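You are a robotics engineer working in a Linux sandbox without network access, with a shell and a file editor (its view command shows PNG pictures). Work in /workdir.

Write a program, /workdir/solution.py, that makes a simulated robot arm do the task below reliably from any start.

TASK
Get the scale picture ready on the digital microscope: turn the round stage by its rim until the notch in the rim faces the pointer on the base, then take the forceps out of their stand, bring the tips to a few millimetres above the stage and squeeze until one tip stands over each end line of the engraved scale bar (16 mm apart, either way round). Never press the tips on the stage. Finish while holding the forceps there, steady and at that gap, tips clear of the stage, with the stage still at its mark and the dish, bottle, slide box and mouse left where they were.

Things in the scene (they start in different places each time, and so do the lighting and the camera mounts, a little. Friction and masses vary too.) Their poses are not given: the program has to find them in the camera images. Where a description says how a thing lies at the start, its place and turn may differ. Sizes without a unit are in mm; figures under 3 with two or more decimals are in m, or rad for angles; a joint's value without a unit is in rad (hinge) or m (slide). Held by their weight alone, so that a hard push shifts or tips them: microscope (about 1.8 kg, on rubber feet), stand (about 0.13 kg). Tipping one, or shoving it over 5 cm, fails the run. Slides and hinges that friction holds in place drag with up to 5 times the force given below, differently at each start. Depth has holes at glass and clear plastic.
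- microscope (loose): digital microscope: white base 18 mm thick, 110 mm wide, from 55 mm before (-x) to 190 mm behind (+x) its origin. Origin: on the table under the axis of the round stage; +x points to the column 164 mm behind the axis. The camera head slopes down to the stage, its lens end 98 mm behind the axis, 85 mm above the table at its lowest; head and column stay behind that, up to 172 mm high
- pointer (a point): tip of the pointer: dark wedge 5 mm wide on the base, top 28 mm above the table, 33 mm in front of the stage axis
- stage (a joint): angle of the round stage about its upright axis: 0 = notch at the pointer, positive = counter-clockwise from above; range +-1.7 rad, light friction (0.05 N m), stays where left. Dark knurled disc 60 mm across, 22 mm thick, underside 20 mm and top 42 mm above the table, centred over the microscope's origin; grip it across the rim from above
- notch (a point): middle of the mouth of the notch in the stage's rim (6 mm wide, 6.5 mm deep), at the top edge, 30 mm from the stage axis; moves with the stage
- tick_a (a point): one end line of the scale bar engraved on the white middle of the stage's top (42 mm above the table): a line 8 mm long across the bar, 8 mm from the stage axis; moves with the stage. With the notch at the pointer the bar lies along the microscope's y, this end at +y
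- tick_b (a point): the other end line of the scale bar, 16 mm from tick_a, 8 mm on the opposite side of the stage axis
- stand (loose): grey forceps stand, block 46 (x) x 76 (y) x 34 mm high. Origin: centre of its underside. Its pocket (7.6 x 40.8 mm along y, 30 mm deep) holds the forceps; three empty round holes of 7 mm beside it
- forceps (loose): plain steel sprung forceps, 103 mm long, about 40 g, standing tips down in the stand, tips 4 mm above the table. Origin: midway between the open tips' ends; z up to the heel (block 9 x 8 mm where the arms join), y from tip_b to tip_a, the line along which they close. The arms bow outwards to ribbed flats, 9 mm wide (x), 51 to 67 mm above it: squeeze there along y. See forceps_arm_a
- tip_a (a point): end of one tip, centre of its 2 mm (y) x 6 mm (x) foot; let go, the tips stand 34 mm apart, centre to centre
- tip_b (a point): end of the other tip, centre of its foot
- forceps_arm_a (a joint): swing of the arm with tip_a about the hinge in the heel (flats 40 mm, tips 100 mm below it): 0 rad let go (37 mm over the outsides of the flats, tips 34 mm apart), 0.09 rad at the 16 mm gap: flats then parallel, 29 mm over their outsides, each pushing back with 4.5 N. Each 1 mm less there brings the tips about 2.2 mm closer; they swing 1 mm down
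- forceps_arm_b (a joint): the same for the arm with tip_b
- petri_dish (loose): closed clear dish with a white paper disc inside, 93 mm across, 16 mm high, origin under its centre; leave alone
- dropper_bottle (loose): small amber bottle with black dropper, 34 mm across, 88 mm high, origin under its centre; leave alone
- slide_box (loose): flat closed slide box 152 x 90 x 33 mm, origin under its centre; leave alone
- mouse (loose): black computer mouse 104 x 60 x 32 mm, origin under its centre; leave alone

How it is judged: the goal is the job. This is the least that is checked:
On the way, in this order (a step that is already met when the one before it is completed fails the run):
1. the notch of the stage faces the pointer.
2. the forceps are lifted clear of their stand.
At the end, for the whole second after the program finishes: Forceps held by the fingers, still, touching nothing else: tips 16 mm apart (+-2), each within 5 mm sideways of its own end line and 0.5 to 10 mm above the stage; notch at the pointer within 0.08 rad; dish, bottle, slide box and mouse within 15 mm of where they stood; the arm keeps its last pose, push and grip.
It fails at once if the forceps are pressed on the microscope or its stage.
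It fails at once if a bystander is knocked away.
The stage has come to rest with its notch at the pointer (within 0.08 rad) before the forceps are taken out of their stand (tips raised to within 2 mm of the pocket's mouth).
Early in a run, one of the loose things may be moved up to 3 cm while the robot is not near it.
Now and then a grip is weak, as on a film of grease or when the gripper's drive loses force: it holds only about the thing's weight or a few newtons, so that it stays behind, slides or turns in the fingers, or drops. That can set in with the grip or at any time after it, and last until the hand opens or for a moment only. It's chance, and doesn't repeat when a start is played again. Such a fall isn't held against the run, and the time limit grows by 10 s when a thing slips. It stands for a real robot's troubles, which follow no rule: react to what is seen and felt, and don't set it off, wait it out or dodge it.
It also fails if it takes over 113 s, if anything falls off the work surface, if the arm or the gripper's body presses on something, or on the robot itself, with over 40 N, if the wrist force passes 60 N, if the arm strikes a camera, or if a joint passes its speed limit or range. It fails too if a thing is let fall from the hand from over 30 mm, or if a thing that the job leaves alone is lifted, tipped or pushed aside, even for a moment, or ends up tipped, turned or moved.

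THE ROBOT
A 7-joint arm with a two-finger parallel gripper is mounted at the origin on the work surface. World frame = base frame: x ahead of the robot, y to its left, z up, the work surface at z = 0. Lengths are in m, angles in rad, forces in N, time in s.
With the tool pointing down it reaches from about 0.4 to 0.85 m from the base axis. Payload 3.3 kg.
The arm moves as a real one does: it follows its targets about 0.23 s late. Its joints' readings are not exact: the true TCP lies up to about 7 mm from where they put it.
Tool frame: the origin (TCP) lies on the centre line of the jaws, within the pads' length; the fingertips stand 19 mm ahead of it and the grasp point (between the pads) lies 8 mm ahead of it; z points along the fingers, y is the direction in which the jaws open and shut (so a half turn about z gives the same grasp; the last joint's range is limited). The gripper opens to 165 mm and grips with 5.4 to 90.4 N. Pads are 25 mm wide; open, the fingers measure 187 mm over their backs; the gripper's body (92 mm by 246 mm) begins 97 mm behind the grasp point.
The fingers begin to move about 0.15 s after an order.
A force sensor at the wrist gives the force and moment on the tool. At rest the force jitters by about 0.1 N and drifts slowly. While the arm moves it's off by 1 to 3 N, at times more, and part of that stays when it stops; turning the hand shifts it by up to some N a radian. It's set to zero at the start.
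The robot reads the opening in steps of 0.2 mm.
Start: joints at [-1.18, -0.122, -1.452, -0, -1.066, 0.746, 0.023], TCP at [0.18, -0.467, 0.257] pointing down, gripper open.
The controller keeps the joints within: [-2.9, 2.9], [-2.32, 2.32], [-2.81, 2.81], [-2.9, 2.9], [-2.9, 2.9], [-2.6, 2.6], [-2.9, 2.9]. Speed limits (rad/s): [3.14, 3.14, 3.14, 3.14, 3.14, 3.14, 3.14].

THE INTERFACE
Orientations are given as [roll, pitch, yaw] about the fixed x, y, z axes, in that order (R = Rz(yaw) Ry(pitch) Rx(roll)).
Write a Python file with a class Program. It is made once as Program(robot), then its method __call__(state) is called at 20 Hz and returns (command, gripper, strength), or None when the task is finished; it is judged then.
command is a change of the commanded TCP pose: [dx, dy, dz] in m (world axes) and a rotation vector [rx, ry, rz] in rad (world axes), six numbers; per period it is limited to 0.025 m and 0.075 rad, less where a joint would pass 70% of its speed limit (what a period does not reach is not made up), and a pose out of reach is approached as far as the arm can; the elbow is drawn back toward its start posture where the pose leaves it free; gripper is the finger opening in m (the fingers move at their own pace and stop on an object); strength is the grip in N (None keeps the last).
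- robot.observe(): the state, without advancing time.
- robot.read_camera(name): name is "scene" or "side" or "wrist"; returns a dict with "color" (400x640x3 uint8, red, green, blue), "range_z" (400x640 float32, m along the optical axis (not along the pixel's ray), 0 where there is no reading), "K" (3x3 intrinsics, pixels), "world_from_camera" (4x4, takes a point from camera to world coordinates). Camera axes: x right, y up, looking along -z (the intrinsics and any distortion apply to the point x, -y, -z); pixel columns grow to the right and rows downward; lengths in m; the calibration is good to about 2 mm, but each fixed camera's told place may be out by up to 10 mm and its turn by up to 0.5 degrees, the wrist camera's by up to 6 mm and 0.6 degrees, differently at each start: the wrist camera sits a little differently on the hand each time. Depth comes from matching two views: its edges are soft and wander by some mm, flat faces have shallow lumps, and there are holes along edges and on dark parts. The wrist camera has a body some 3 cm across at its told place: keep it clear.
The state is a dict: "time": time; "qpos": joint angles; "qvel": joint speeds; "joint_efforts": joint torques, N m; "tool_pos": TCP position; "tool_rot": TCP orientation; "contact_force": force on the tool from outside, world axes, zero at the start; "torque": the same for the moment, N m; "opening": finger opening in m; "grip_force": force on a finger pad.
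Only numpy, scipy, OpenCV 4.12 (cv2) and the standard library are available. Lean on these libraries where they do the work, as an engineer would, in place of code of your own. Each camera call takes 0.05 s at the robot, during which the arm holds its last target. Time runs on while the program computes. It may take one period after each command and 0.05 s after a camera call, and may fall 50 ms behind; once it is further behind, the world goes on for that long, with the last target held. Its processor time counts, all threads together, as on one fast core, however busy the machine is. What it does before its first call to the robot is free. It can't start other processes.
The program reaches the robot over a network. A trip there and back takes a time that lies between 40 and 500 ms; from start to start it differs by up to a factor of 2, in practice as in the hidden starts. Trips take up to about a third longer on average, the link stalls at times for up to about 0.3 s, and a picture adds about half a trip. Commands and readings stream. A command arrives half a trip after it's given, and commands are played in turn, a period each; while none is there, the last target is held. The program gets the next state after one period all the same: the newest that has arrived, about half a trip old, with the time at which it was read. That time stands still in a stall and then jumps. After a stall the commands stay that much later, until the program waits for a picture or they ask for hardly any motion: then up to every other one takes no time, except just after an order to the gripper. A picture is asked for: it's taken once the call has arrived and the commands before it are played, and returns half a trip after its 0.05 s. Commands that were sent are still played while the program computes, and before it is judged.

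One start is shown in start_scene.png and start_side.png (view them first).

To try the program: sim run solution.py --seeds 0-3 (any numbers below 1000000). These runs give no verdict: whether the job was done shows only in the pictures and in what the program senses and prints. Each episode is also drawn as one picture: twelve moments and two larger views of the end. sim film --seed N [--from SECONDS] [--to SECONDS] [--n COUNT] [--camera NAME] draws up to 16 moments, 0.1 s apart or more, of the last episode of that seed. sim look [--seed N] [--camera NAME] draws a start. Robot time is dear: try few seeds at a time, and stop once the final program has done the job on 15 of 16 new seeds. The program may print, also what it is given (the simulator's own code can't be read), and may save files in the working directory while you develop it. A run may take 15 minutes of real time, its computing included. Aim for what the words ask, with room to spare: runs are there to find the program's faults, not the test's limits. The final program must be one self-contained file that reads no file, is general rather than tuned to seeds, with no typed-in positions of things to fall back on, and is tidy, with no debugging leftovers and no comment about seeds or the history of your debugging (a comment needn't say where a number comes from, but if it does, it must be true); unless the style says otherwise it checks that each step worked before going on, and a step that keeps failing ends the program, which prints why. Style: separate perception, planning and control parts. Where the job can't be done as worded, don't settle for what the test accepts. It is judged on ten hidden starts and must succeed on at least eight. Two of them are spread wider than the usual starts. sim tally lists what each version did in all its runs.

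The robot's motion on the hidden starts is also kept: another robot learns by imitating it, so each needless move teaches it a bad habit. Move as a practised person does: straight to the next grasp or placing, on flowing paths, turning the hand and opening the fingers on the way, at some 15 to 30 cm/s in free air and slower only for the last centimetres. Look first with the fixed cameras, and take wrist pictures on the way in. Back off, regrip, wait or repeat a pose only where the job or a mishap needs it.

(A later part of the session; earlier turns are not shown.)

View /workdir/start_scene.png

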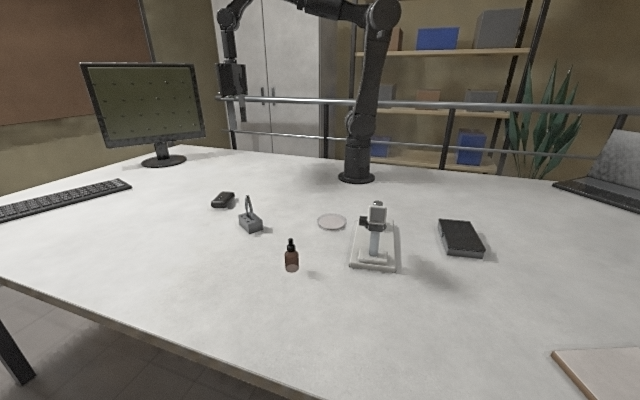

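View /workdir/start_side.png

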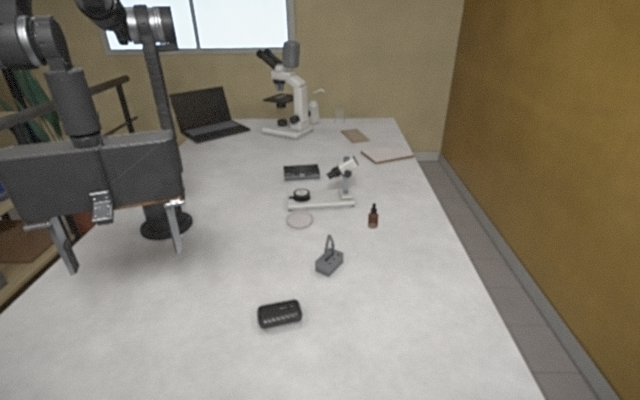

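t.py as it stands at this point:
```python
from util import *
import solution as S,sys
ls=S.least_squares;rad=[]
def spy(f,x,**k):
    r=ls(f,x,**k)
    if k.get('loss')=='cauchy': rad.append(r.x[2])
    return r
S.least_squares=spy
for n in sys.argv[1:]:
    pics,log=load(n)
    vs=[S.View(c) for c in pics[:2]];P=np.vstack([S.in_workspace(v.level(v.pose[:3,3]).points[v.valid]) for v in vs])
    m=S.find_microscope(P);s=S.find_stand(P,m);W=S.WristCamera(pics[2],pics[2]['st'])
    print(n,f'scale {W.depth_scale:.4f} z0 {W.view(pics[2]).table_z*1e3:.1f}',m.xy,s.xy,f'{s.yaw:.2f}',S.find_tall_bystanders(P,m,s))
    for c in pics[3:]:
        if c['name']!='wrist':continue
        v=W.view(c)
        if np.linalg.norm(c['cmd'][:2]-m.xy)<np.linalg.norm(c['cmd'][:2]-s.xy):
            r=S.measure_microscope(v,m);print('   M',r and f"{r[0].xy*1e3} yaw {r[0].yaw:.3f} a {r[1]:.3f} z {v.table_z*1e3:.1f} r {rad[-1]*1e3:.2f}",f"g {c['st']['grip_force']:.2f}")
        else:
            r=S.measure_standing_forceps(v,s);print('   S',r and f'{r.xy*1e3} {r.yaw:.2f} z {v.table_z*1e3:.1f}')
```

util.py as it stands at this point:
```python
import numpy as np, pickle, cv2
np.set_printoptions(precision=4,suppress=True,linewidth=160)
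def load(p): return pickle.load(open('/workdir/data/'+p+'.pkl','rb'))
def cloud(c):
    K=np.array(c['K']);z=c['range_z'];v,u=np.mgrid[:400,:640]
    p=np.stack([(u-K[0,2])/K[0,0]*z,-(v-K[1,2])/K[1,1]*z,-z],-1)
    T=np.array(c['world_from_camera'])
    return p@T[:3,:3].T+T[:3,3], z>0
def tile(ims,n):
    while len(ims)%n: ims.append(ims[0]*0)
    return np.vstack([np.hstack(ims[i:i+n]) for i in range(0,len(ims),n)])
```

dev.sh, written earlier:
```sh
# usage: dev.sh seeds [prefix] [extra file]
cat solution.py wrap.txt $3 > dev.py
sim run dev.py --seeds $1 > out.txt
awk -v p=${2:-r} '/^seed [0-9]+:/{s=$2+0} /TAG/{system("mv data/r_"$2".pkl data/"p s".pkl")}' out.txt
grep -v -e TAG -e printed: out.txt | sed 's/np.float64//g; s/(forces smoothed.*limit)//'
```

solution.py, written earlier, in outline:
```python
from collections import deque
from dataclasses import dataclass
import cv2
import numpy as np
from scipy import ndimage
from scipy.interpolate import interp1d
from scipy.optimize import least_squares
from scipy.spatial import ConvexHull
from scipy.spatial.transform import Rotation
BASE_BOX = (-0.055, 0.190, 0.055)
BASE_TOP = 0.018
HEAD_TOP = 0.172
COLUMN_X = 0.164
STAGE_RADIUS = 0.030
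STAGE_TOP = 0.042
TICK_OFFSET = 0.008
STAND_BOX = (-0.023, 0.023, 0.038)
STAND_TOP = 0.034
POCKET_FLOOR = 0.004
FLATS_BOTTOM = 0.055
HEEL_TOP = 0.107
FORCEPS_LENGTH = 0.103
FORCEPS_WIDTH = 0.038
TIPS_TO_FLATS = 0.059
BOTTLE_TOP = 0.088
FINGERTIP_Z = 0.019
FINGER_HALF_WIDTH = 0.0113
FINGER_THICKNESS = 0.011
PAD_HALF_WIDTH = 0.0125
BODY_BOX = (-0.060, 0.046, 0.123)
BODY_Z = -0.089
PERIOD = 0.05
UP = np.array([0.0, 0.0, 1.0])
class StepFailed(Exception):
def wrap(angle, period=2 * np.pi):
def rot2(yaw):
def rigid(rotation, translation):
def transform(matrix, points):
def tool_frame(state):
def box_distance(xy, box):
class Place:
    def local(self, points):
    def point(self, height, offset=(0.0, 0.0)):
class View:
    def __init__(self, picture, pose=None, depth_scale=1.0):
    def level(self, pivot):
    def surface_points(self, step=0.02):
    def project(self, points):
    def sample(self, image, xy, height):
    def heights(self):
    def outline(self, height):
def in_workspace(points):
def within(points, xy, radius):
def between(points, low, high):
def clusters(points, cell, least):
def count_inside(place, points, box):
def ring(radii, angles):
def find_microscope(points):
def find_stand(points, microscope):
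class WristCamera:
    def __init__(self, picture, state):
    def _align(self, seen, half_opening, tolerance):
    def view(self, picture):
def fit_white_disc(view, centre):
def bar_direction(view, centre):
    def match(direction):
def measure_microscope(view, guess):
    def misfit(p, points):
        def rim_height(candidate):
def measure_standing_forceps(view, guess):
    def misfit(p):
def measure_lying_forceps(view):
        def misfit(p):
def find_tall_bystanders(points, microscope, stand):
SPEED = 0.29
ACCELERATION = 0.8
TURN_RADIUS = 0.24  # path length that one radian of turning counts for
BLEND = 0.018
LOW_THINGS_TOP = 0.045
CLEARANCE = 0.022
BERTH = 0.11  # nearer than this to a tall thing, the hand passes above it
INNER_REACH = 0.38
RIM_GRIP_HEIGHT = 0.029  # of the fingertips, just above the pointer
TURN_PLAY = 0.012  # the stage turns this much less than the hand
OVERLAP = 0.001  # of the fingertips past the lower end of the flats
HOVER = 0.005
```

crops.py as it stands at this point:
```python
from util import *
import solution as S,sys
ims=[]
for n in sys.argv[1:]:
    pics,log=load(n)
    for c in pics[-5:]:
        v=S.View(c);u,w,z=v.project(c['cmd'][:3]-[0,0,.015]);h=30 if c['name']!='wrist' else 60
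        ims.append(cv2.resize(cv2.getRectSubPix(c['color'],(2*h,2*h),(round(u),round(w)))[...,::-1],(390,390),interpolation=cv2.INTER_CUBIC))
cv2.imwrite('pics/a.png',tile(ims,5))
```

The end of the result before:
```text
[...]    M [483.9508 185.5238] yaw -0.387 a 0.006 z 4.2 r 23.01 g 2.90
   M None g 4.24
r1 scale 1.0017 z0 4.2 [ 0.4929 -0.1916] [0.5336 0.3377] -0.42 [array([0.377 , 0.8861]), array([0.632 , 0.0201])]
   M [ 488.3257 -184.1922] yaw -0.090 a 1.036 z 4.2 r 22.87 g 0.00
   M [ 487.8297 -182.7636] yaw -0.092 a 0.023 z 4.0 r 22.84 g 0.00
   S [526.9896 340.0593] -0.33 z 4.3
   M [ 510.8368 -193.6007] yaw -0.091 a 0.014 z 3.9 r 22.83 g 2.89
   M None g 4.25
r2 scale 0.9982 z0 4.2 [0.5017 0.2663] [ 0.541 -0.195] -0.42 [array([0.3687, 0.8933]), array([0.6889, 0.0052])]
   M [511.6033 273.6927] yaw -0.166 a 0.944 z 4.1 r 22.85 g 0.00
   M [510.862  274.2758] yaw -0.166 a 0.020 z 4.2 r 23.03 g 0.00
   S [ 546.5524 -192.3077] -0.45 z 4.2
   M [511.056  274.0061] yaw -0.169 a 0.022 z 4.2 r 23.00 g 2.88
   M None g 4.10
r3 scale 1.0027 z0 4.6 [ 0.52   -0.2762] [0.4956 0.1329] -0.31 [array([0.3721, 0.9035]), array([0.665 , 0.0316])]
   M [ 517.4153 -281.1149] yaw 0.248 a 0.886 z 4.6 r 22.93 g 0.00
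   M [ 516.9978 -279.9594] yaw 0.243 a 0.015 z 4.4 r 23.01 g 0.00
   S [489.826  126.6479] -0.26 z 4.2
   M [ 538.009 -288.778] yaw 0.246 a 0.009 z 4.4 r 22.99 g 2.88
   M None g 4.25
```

```bash
cd /workdir; python3 - <<'E'
s=open('wrap.txt').read()
s=s.replace("            tag=f","            for n in('wrist','scene','side'): s.p.robot.read_camera(n)\n            print('end',round(st['opening']*1e3,2),round(st['grip_force'],2),((st['tool_pos']-a.pose.position)*1e3).round(1))\n            tag=f")
open('wrap.txt','w').write(s)
E
bash dev.sh 4-11; python3 t.py r{4..11}
cat > crops.py <<'E'
from util import *
import solution as S,sys
ims=[]
for n in sys.argv[1:]:
    pics,log=load(n)
    for c in pics[-3:]:
        v=S.View(c);u,w,z=v.project(c['cmd'][:3]-[0,0,.05]);h=20 if c['name']!='wrist' else 50
        ims.append(cv2.resize(cv2.getRectSubPix(c['color'],(2*h,2*h),(round(u),round(w)))[...,::-1],(320,320),interpolation=cv2.INTER_CUBIC))
    cv2.putText(ims[-3],n,(5,25),0,.9,(0,255,255),2)
cv2.imwrite('pics/a.png',tile(ims,6))
E
python3 crops.py r{4..11}
```

View /workdir/pics/a.png

```text
seed 4: ran (24.14 s, 0.17 s of it while the program computed)
  peaks : {'wrist_N': 8.34, 'joint_speed': 0.39}
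    20.7 s: holding the forceps over the scale bar, notch -0.011 rad off
    end 29.02 4.37 [ 0.   0.3 -0. ]
seed 5: ran (25.97 s, 0.26 s of it while the program computed)
  peaks : {'wrist_N': 6.53, 'joint_speed': 0.32}
    22.4 s: holding the forceps over the scale bar, notch -0.002 rad off
    end 29.02 4.51 [ 0.3  0.1 -0. ]
seed 6: ran (22.78 s, 0.15 s of it while the program computed)
  peaks : {'wrist_N': 6.17, 'joint_speed': 0.31}
    19.8 s: holding the forceps over the scale bar, notch -0.011 rad off
    end 29.02 4.48 [0.3 0.3 0.1]
seed 7: ran (24.9 s, 0.19 s of it while the program computed)
  peaks : {'wrist_N': 6.7, 'joint_speed': 0.3}
    21.2 s: holding the forceps over the scale bar, notch -0.006 rad off
    end 29.02 4.46 [ 0.1  0.2 -0. ]
seed 8: ran (25.37 s, 0.17 s of it while the program computed)
  peaks : {'wrist_N': 6.68, 'joint_speed': 0.27}
    21.9 s: holding the forceps over the scale bar, notch +0.001 rad off
    end 29.02 4.45 [0.3 0.4 0.1]
seed 9: ran (22.93 s, 0.18 s of it while the program computed)
  peaks : {'wrist_N': 8.89, 'joint_speed': 0.31}
    19.6 s: holding the forceps over the scale bar, notch +0.005 rad off
    end 29.02 4.42 [ 0.1  0.2 -0. ]
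seed 10: ran (26.03 s, 0.17 s of it while the program computed)
  peaks : {'wrist_N': 7.59, 'joint_speed': 0.32}
    22.4 s: holding the forceps over the scale bar, notch -0.010 rad off
    end 29.02 4.42 [0.4 0.4 0. ]
seed 11: ran (24.9 s, 0.12 s of it while the program computed)
  peaks : {'wrist_N': 6.92, 'joint_speed': 0.29}
    21.8 s: holding the forceps over the scale bar, notch +0.002 rad off
    end 29.02 4.38 [0.3 0.5 0. ]
seed 4 drawn, picture: /workdir/pics/film_30_4.png
seed 5 drawn, picture: /workdir/pics/film_30_5.png
seed 6 drawn, picture: /workdir/pics/film_30_6.png
seed 7 drawn, picture: /workdir/pics/film_30_7.png
seed 8 drawn, picture: /workdir/pics/film_30_8.png
seed 9 drawn, picture: /workdir/pics/film_30_9.png
seed 10 drawn, picture: /workdir/pics/film_30_10.png
seed 11 drawn, picture: /workdir/pics/film_30_11.png
8 run
r4 scale 0.9954 z0 4.1 [0.5413 0.1217] [ 0.614  -0.2182] -0.10 [array([0.3717, 0.8822]), array([ 0.6619, -0.0336])]
   M [556.4032 120.086 ] yaw -0.198 a 1.047 z 4.0 r 22.99 g 0.00
   M [556.3599 121.0762] yaw -0.199 a -0.007 z 4.1 r 22.99 g 0.00
   S [ 615.6817 -203.9917] -0.12 z 4.3
   M [555.9277 120.2543] yaw -0.199 a -0.011 z 4.2 r 23.04 g 3.13
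   M None g 4.37
r5 scale 1.0041 z0 4.2 [ 0.5311 -0.2618] [0.4911 0.297 ] -0.52 [array([0.3667, 0.8827]), array([0.7013, 0.0134])]
   M [ 532.6847 -252.7354] yaw -0.316 a 1.185 z 4.4 r 23.04 g 0.00
   M [ 532.6089 -251.1111] yaw -0.317 a -0.018 z 4.4 r 22.95 g 0.00
   S [486.9865 300.6111] -0.45 z 4.1
   M [ 506.0734 -240.25  ] yaw -0.323 a -0.002 z 4.2 r 22.97 g 3.16
   M None g 4.51
r6 scale 0.9993 z0 4.6 [0.4732 0.1179] [ 0.6658 -0.2346] 0.10 [array([0.3688, 0.8961]), array([ 0.7261, -0.0335])]
   M [471.9098 121.1733] yaw 0.172 a 1.182 z 4.1 r 23.04 g 0.00
   M [471.5061 122.3744] yaw 0.172 a -0.001 z 4.1 r 23.03 g 0.00
   S [ 663.405  -232.5606] 0.13 z 4.8
   M [495.039  118.6796] yaw 0.171 a -0.011 z 4.2 r 23.09 g 3.15
   M None g 4.48
r7 scale 0.9994 z0 4.7 [ 0.5629 -0.2234] [0.4386 0.2072] -0.10 [array([0.3579, 0.8885]), array([0.6623, 0.0239])]
   M [ 567.3298 -222.8149] yaw -0.432 a 0.792 z 4.6 r 22.96 g 0.00
   M [ 567.2902 -221.5443] yaw -0.429 a -0.011 z 4.7 r 22.99 g 0.00
   S [439.9248 202.9815] -0.07 z 4.2
   M [ 552.8217 -229.5058] yaw -0.431 a -0.006 z 4.6 r 23.04 g 3.15
   M None g 4.46
r8 scale 1.0019 z0 4.4 [0.3969 0.3179] [ 0.5336 -0.1616] 0.21 [array([0.3737, 0.8813]), array([0.6798, 0.0239])]
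   M [400.4431 326.6066] yaw 0.608 a 0.596 z 4.2 r 23.05 g 0.00
   M [399.9472 326.1232] yaw 0.605 a 0.006 z 4.3 r 23.10 g 0.00
   S [ 528.5694 -148.803 ] 0.25 z 4.1
   M [400.074  326.4833] yaw 0.603 a 0.001 z 4.3 r 23.17 g 3.14
   M None g 4.45
r9 scale 0.9990 z0 4.6 [ 0.6292 -0.2266] [0.454  0.0713] 0.00 [array([0.3616, 0.8879]), array([0.6114, 0.0399])]
   M [ 653.8383 -213.4041] yaw -0.131 a 1.066 z 4.8 r 22.84 g 0.00
   M [ 652.9675 -211.9191] yaw -0.129 a 0.004 z 4.9 r 22.86 g 0.00
   S [464.239   73.7807] -0.05 z 4.2
   M [ 653.0196 -213.4424] yaw -0.130 a 0.005 z 4.8 r 22.87 g 3.15
   M None g 4.42
r10 scale 0.9993 z0 4.5 [0.5177 0.1819] [ 0.4176 -0.3131] 0.00 [array([0.3691, 0.8859]), array([0.6639, 0.0039])]
   M [516.8395 184.5995] yaw 0.128 a 1.014 z 4.2 r 23.00 g 0.00
   M [516.5193 185.5657] yaw 0.129 a -0.007 z 4.3 r 23.00 g 0.00
   S [ 419.4336 -312.2237] -0.08 z 4.0
   M [523.1624 164.7082] yaw 0.128 a -0.010 z 4.3 r 23.05 g 3.12
   M None g 4.42
r11 scale 0.9981 z0 4.6 [0.3962 0.2838] [ 0.4452 -0.2457] -0.31 [array([0.3683, 0.8864]), array([ 0.7277, -0.0042])]
   M [381.4118 323.0182] yaw -0.291 a 0.651 z 4.0 r 23.06 g 0.00
   M [380.5695 322.7131] yaw -0.292 a 0.009 z 4.1 r 23.12 g 0.00
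   S [ 450.3847 -237.2409] -0.40 z 4.1
   M [381.0488 323.347 ] yaw -0.292 a 0.002 z 4.1 r 23.20 g 3.13
   M None g 4.38
```

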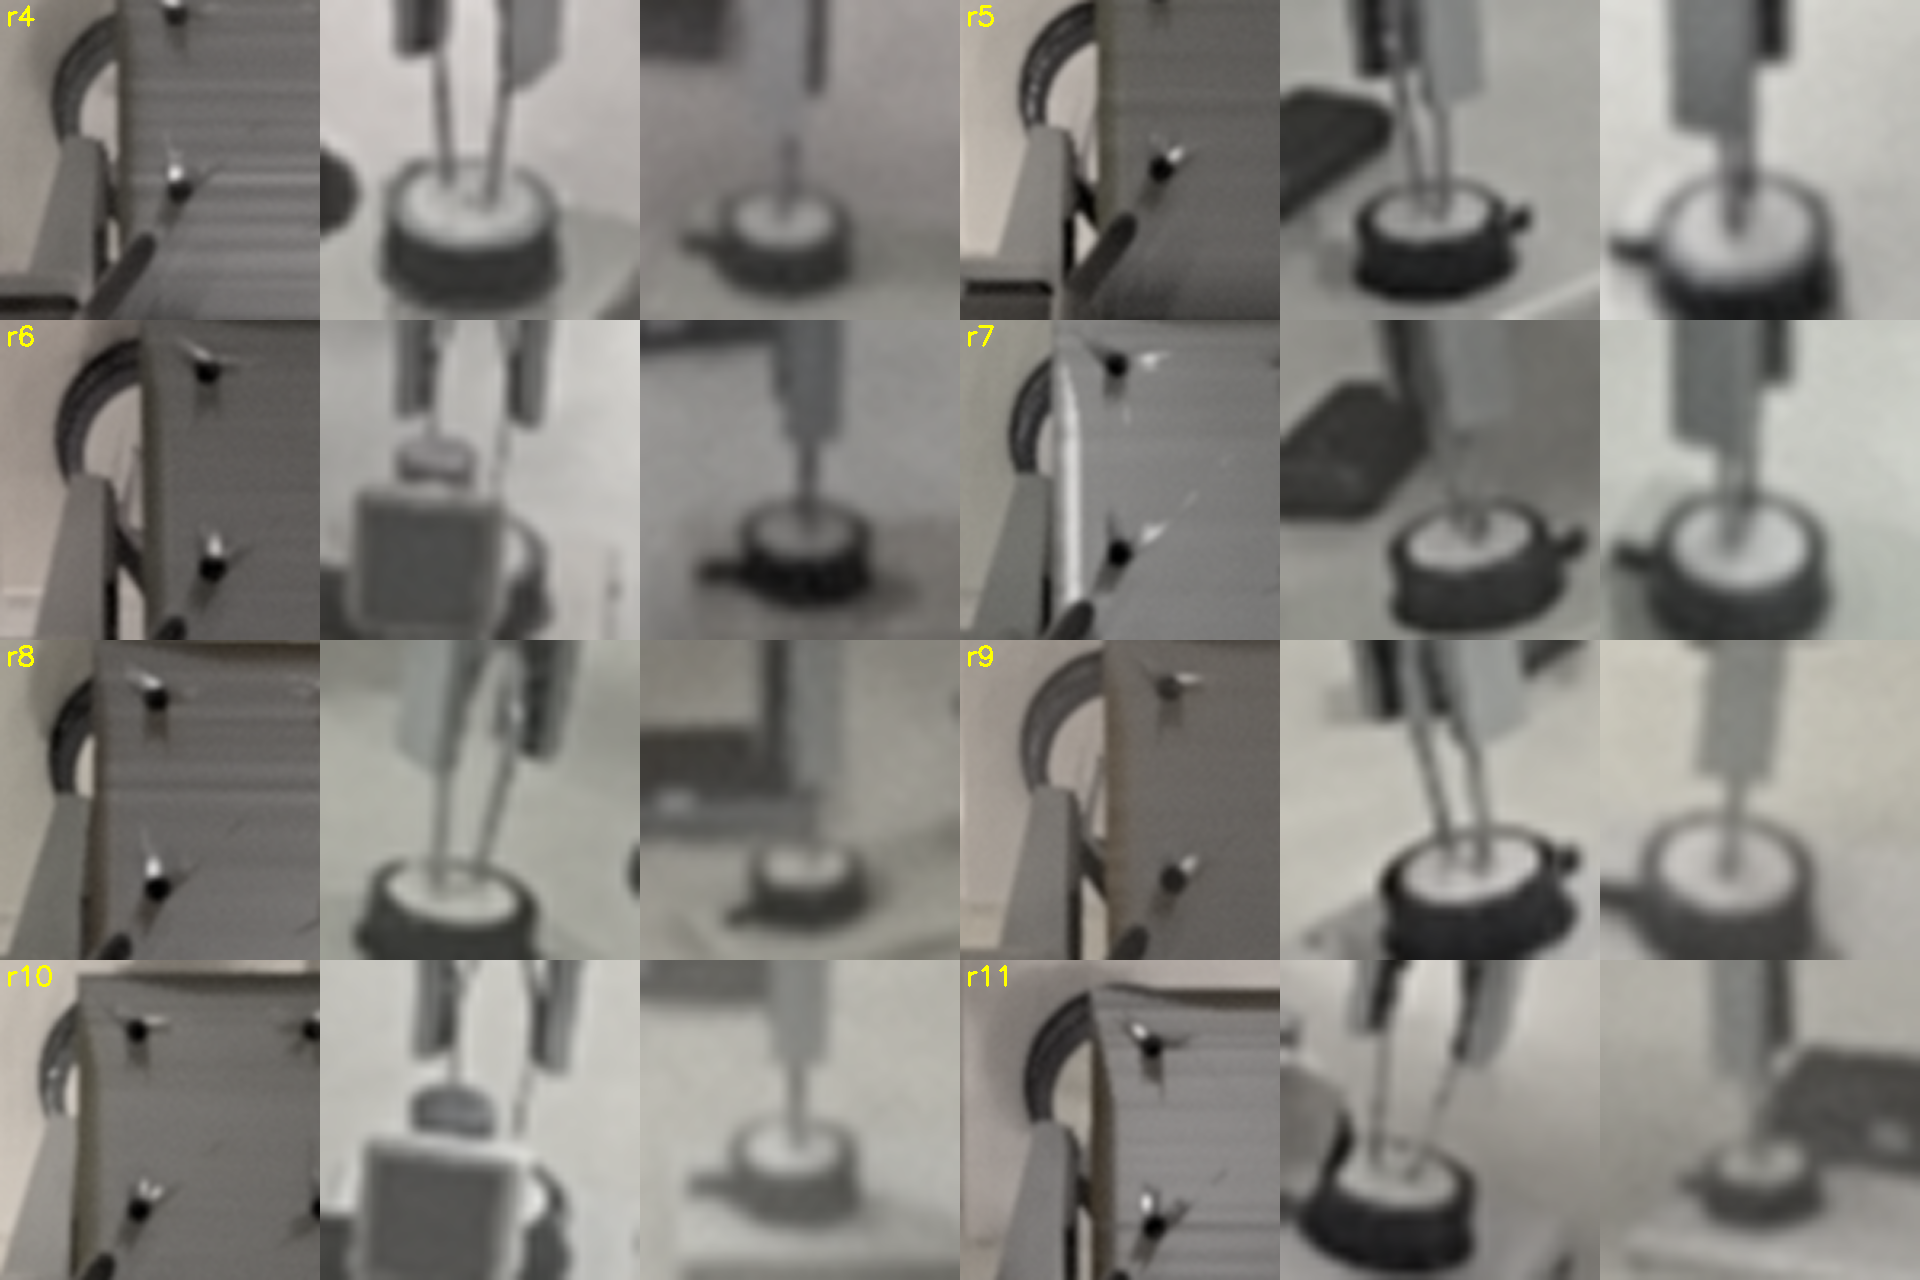

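```bash
cd /workdir; cat > tipcheck.py <<'E'
from util import *
import solution as S,sys
ims=[]
for n in sys.argv[1:]:
    pics,log=load(n);W=S.WristCamera(pics[2],pics[2]['st']);c=pics[-3];v=W.view(c);pl=S.Place(c['cmd'][:2],c['cmd'][3])
    ang=pl.yaw+np.radians(np.arange(15,165,3));rad=np.arange(.019,.027,.0002);sp=pl.xy+S.ring(rad,ang)
    h=v.sample(v.heights(),sp,.042);ok=np.mean(abs(h-.042)<.002,1)>.8;ok&=~(h>.05).any(1)
    e=sp[np.arange(len(ang)),S.ndimage.gaussian_filter1d(v.sample(v.gray,sp,.042),3,order=1).argmin(1)][ok]
    cen=S.least_squares(lambda p:np.hypot(*(e-p).T)-.023,pl.xy,loss='soft_l1',f_scale=3e-4).x if ok.sum()>5 else pl.xy*np.nan
    P=S.between(S.within(v.surface_points(.03),pl.xy,.016),.044,.095);q=pl.local(P)
    print(n,'stage centre from TCP',(pl.local(cen)*1e3).round(1),ok.sum(),'TCP above stage',round((c['st']['tool_pos'][2]-v.table_z-.042)*1e3,1),'arm pts',len(P),(np.median(q,0)*1e3).round(1) if len(P)>15 else '')
    u,w,_=v.project(np.r_[pl.xy,.047]);u0,w0=int(u)-30,int(w)-25
    im=cv2.resize(c['color'][w0:w0+50,u0:u0+40,::-1],None,fx=12,fy=12,interpolation=cv2.INTER_CUBIC)
    for z,dx,col in((.042,.004,(0,255,0)),(.047,.003,(0,0,255))):
        for sx in(1,-1):
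            a,b,_=v.project(pl.point(z,(sx*dx,.008)));cv2.circle(im,(int((a-u0+.5)*12),int((b-w0+.5)*12)),3,col,-1)
    ims.append(im)
cv2.imwrite('pics/b.png',tile(ims,4))
E
python3 tipcheck.py r4 r5 r6 r9 r7 r8 r10 r11
cat > inj.txt <<'E'

MODES={11751628:'behind',11796867:'drop',11931893:'slide',11937147:'stage',11908586:'drive',11834032:'drop2'}
def inject(s,st,c):
    d,o,f=c;d=np.array(d);mode=MODES[int(abs(s.pics[0]['world_from_camera'][0,3])*1e7)]
    if not hasattr(s,'n'): s.n=0;s.k=0;s.j=0;s.done=False;print('MODE',mode)
    if s.n or (o<.031 and st['grip_force']>2 and st['opening']<.031): s.n+=1
    if s.k or st['grip_force']>10: s.k+=1
    if s.j or o<.031: s.j+=1
    if mode=='behind' and 1<s.n<22: o=.042
    if mode=='drop' and 35<s.n<41: o=.042
    if mode=='drop2' and 50<s.n<56: o=.042
    if mode=='drop3' and 20<s.n<26: o=.042
    if mode=='drop4' and 28<s.n<34: o=.042
    if mode=='dropend' and o<.03 and not s.done:
        s.e=getattr(s,'e',0)+1;o=.042;s.done=s.e>16
    if mode=='slide' and s.j==1: d[2]+=.007
    if mode=='slide' and s.n==20: d[2]-=.007
    if mode=='stage' and 14<s.k<45: o=max(o,.064)
    if mode=='drive' and s.n>25 and not s.done:
        if o>.04: s.done=True
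        else: o=.035
    return d,o,f
E
bash dev.sh 0-5 i inj.txt; python3 crops.py i{0..5}
```

View /workdir/pics/b.png

View /workdir/pics/a.png

```text
r4 stage centre from TCP [-0.2  0. ] 15 TCP above stage 73.8 arm pts 3 
r5 stage centre from TCP [ 0.3 -0. ] 21 TCP above stage 73.7 arm pts 31 [ 0.8 12. ]
r6 stage centre from TCP [-0.1  0.2] 23 TCP above stage 73.9 arm pts 15 
r9 stage centre from TCP [-0.2  0.4] 23 TCP above stage 73.5 arm pts 33 [ 1.6 11.7]
r7 stage centre from TCP [nan nan] 0 TCP above stage 73.7 arm pts 0 
r8 stage centre from TCP [nan nan] 3 TCP above stage 73.9 arm pts 0 
r10 stage centre from TCP [nan nan] 0 TCP above stage 73.7 arm pts 0 
r11 stage centre from TCP [ 0.6 -1. ] 19 TCP above stage 73.7 arm pts 1 
seed 0: ran (27.31 s, 0.16 s of it while the program computed)
  peaks : {'wrist_N': 7.3, 'joint_speed': 0.55}
    MODE behind
    15.1 s: the forceps slipped out of the fingers; looking for them
    21.2 s: the forceps have slid 6 mm; allowing for it
    24.5 s: holding the forceps over the scale bar, notch -0.006 rad off
    end 29.02 4.57 [ 0.2  0.1 -0. ]
seed 1: ran (29.36 s, 0.18 s of it while the program computed)
  peaks : {'wrist_N': 5.61, 'joint_speed': 0.3}
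    MODE drop
    18.1 s: the forceps slipped out of the fingers; looking for them
    Giving up: the forceps are neither in their stand nor lying flat in sight
    end 76.07 0.0 [-13.8 -98.9   0.2]
seed 2: ran (25.1 s, 0.26 s of it while the program computed)
  peaks : {'wrist_N': 8.45, 'joint_speed': 0.3}
    MODE slide
    18.0 s: the forceps have slid 4 mm; allowing for it
    21.8 s: holding the forceps over the scale bar, notch -0.001 rad off
    end 29.02 4.57 [ 0.3  0.4 -0. ]
seed 3: ran (27.3 s, 0.15 s of it while the program computed)
  peaks : {'wrist_N': 6.17, 'joint_speed': 0.35}
    MODE stage
    8.6 s: the notch is still +0.413 rad off; turning again
    24.2 s: holding the forceps over the scale bar, notch -0.009 rad off
    end 29.02 4.45 [ 0.1  0.2 -0. ]
seed 4: ran (37.19 s, 0.26 s of it while the program computed)
  peaks : {'wrist_N': 18.4, 'joint_speed': 0.39}
    MODE drive
    18.7 s: putting the forceps back to start afresh
    28.3 s: the forceps slipped out of the fingers; looking for them
    Giving up: the forceps are neither in their stand nor lying flat in sight
    end 76.07 0.0 [ 8.300e+00 -1.201e+02  1.000e-01]
seed 5: ran (33.32 s, 0.19 s of it while the program computed)
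  peaks : {'wrist_N': 6.4, 'joint_speed': 0.32}
    MODE drop2
    20.7 s: the forceps slipped out of the fingers; looking for them
    Giving up: the forceps are neither in their stand nor lying flat in sight
    end 76.07 0.0 [ -32.1 -124.     0. ]
seed 0 drawn, picture: /workdir/pics/film_36_0.png
seed 1 drawn, picture: /workdir/pics/film_36_1.png
seed 2 drawn, picture: /workdir/pics/film_36_2.png
seed 3 drawn, picture: /workdir/pics/film_36_3.png
seed 4 drawn, picture: /workdir/pics/film_36_4.png
seed 5 drawn, picture: /workdir/pics/film_36_5.png
6 run
```

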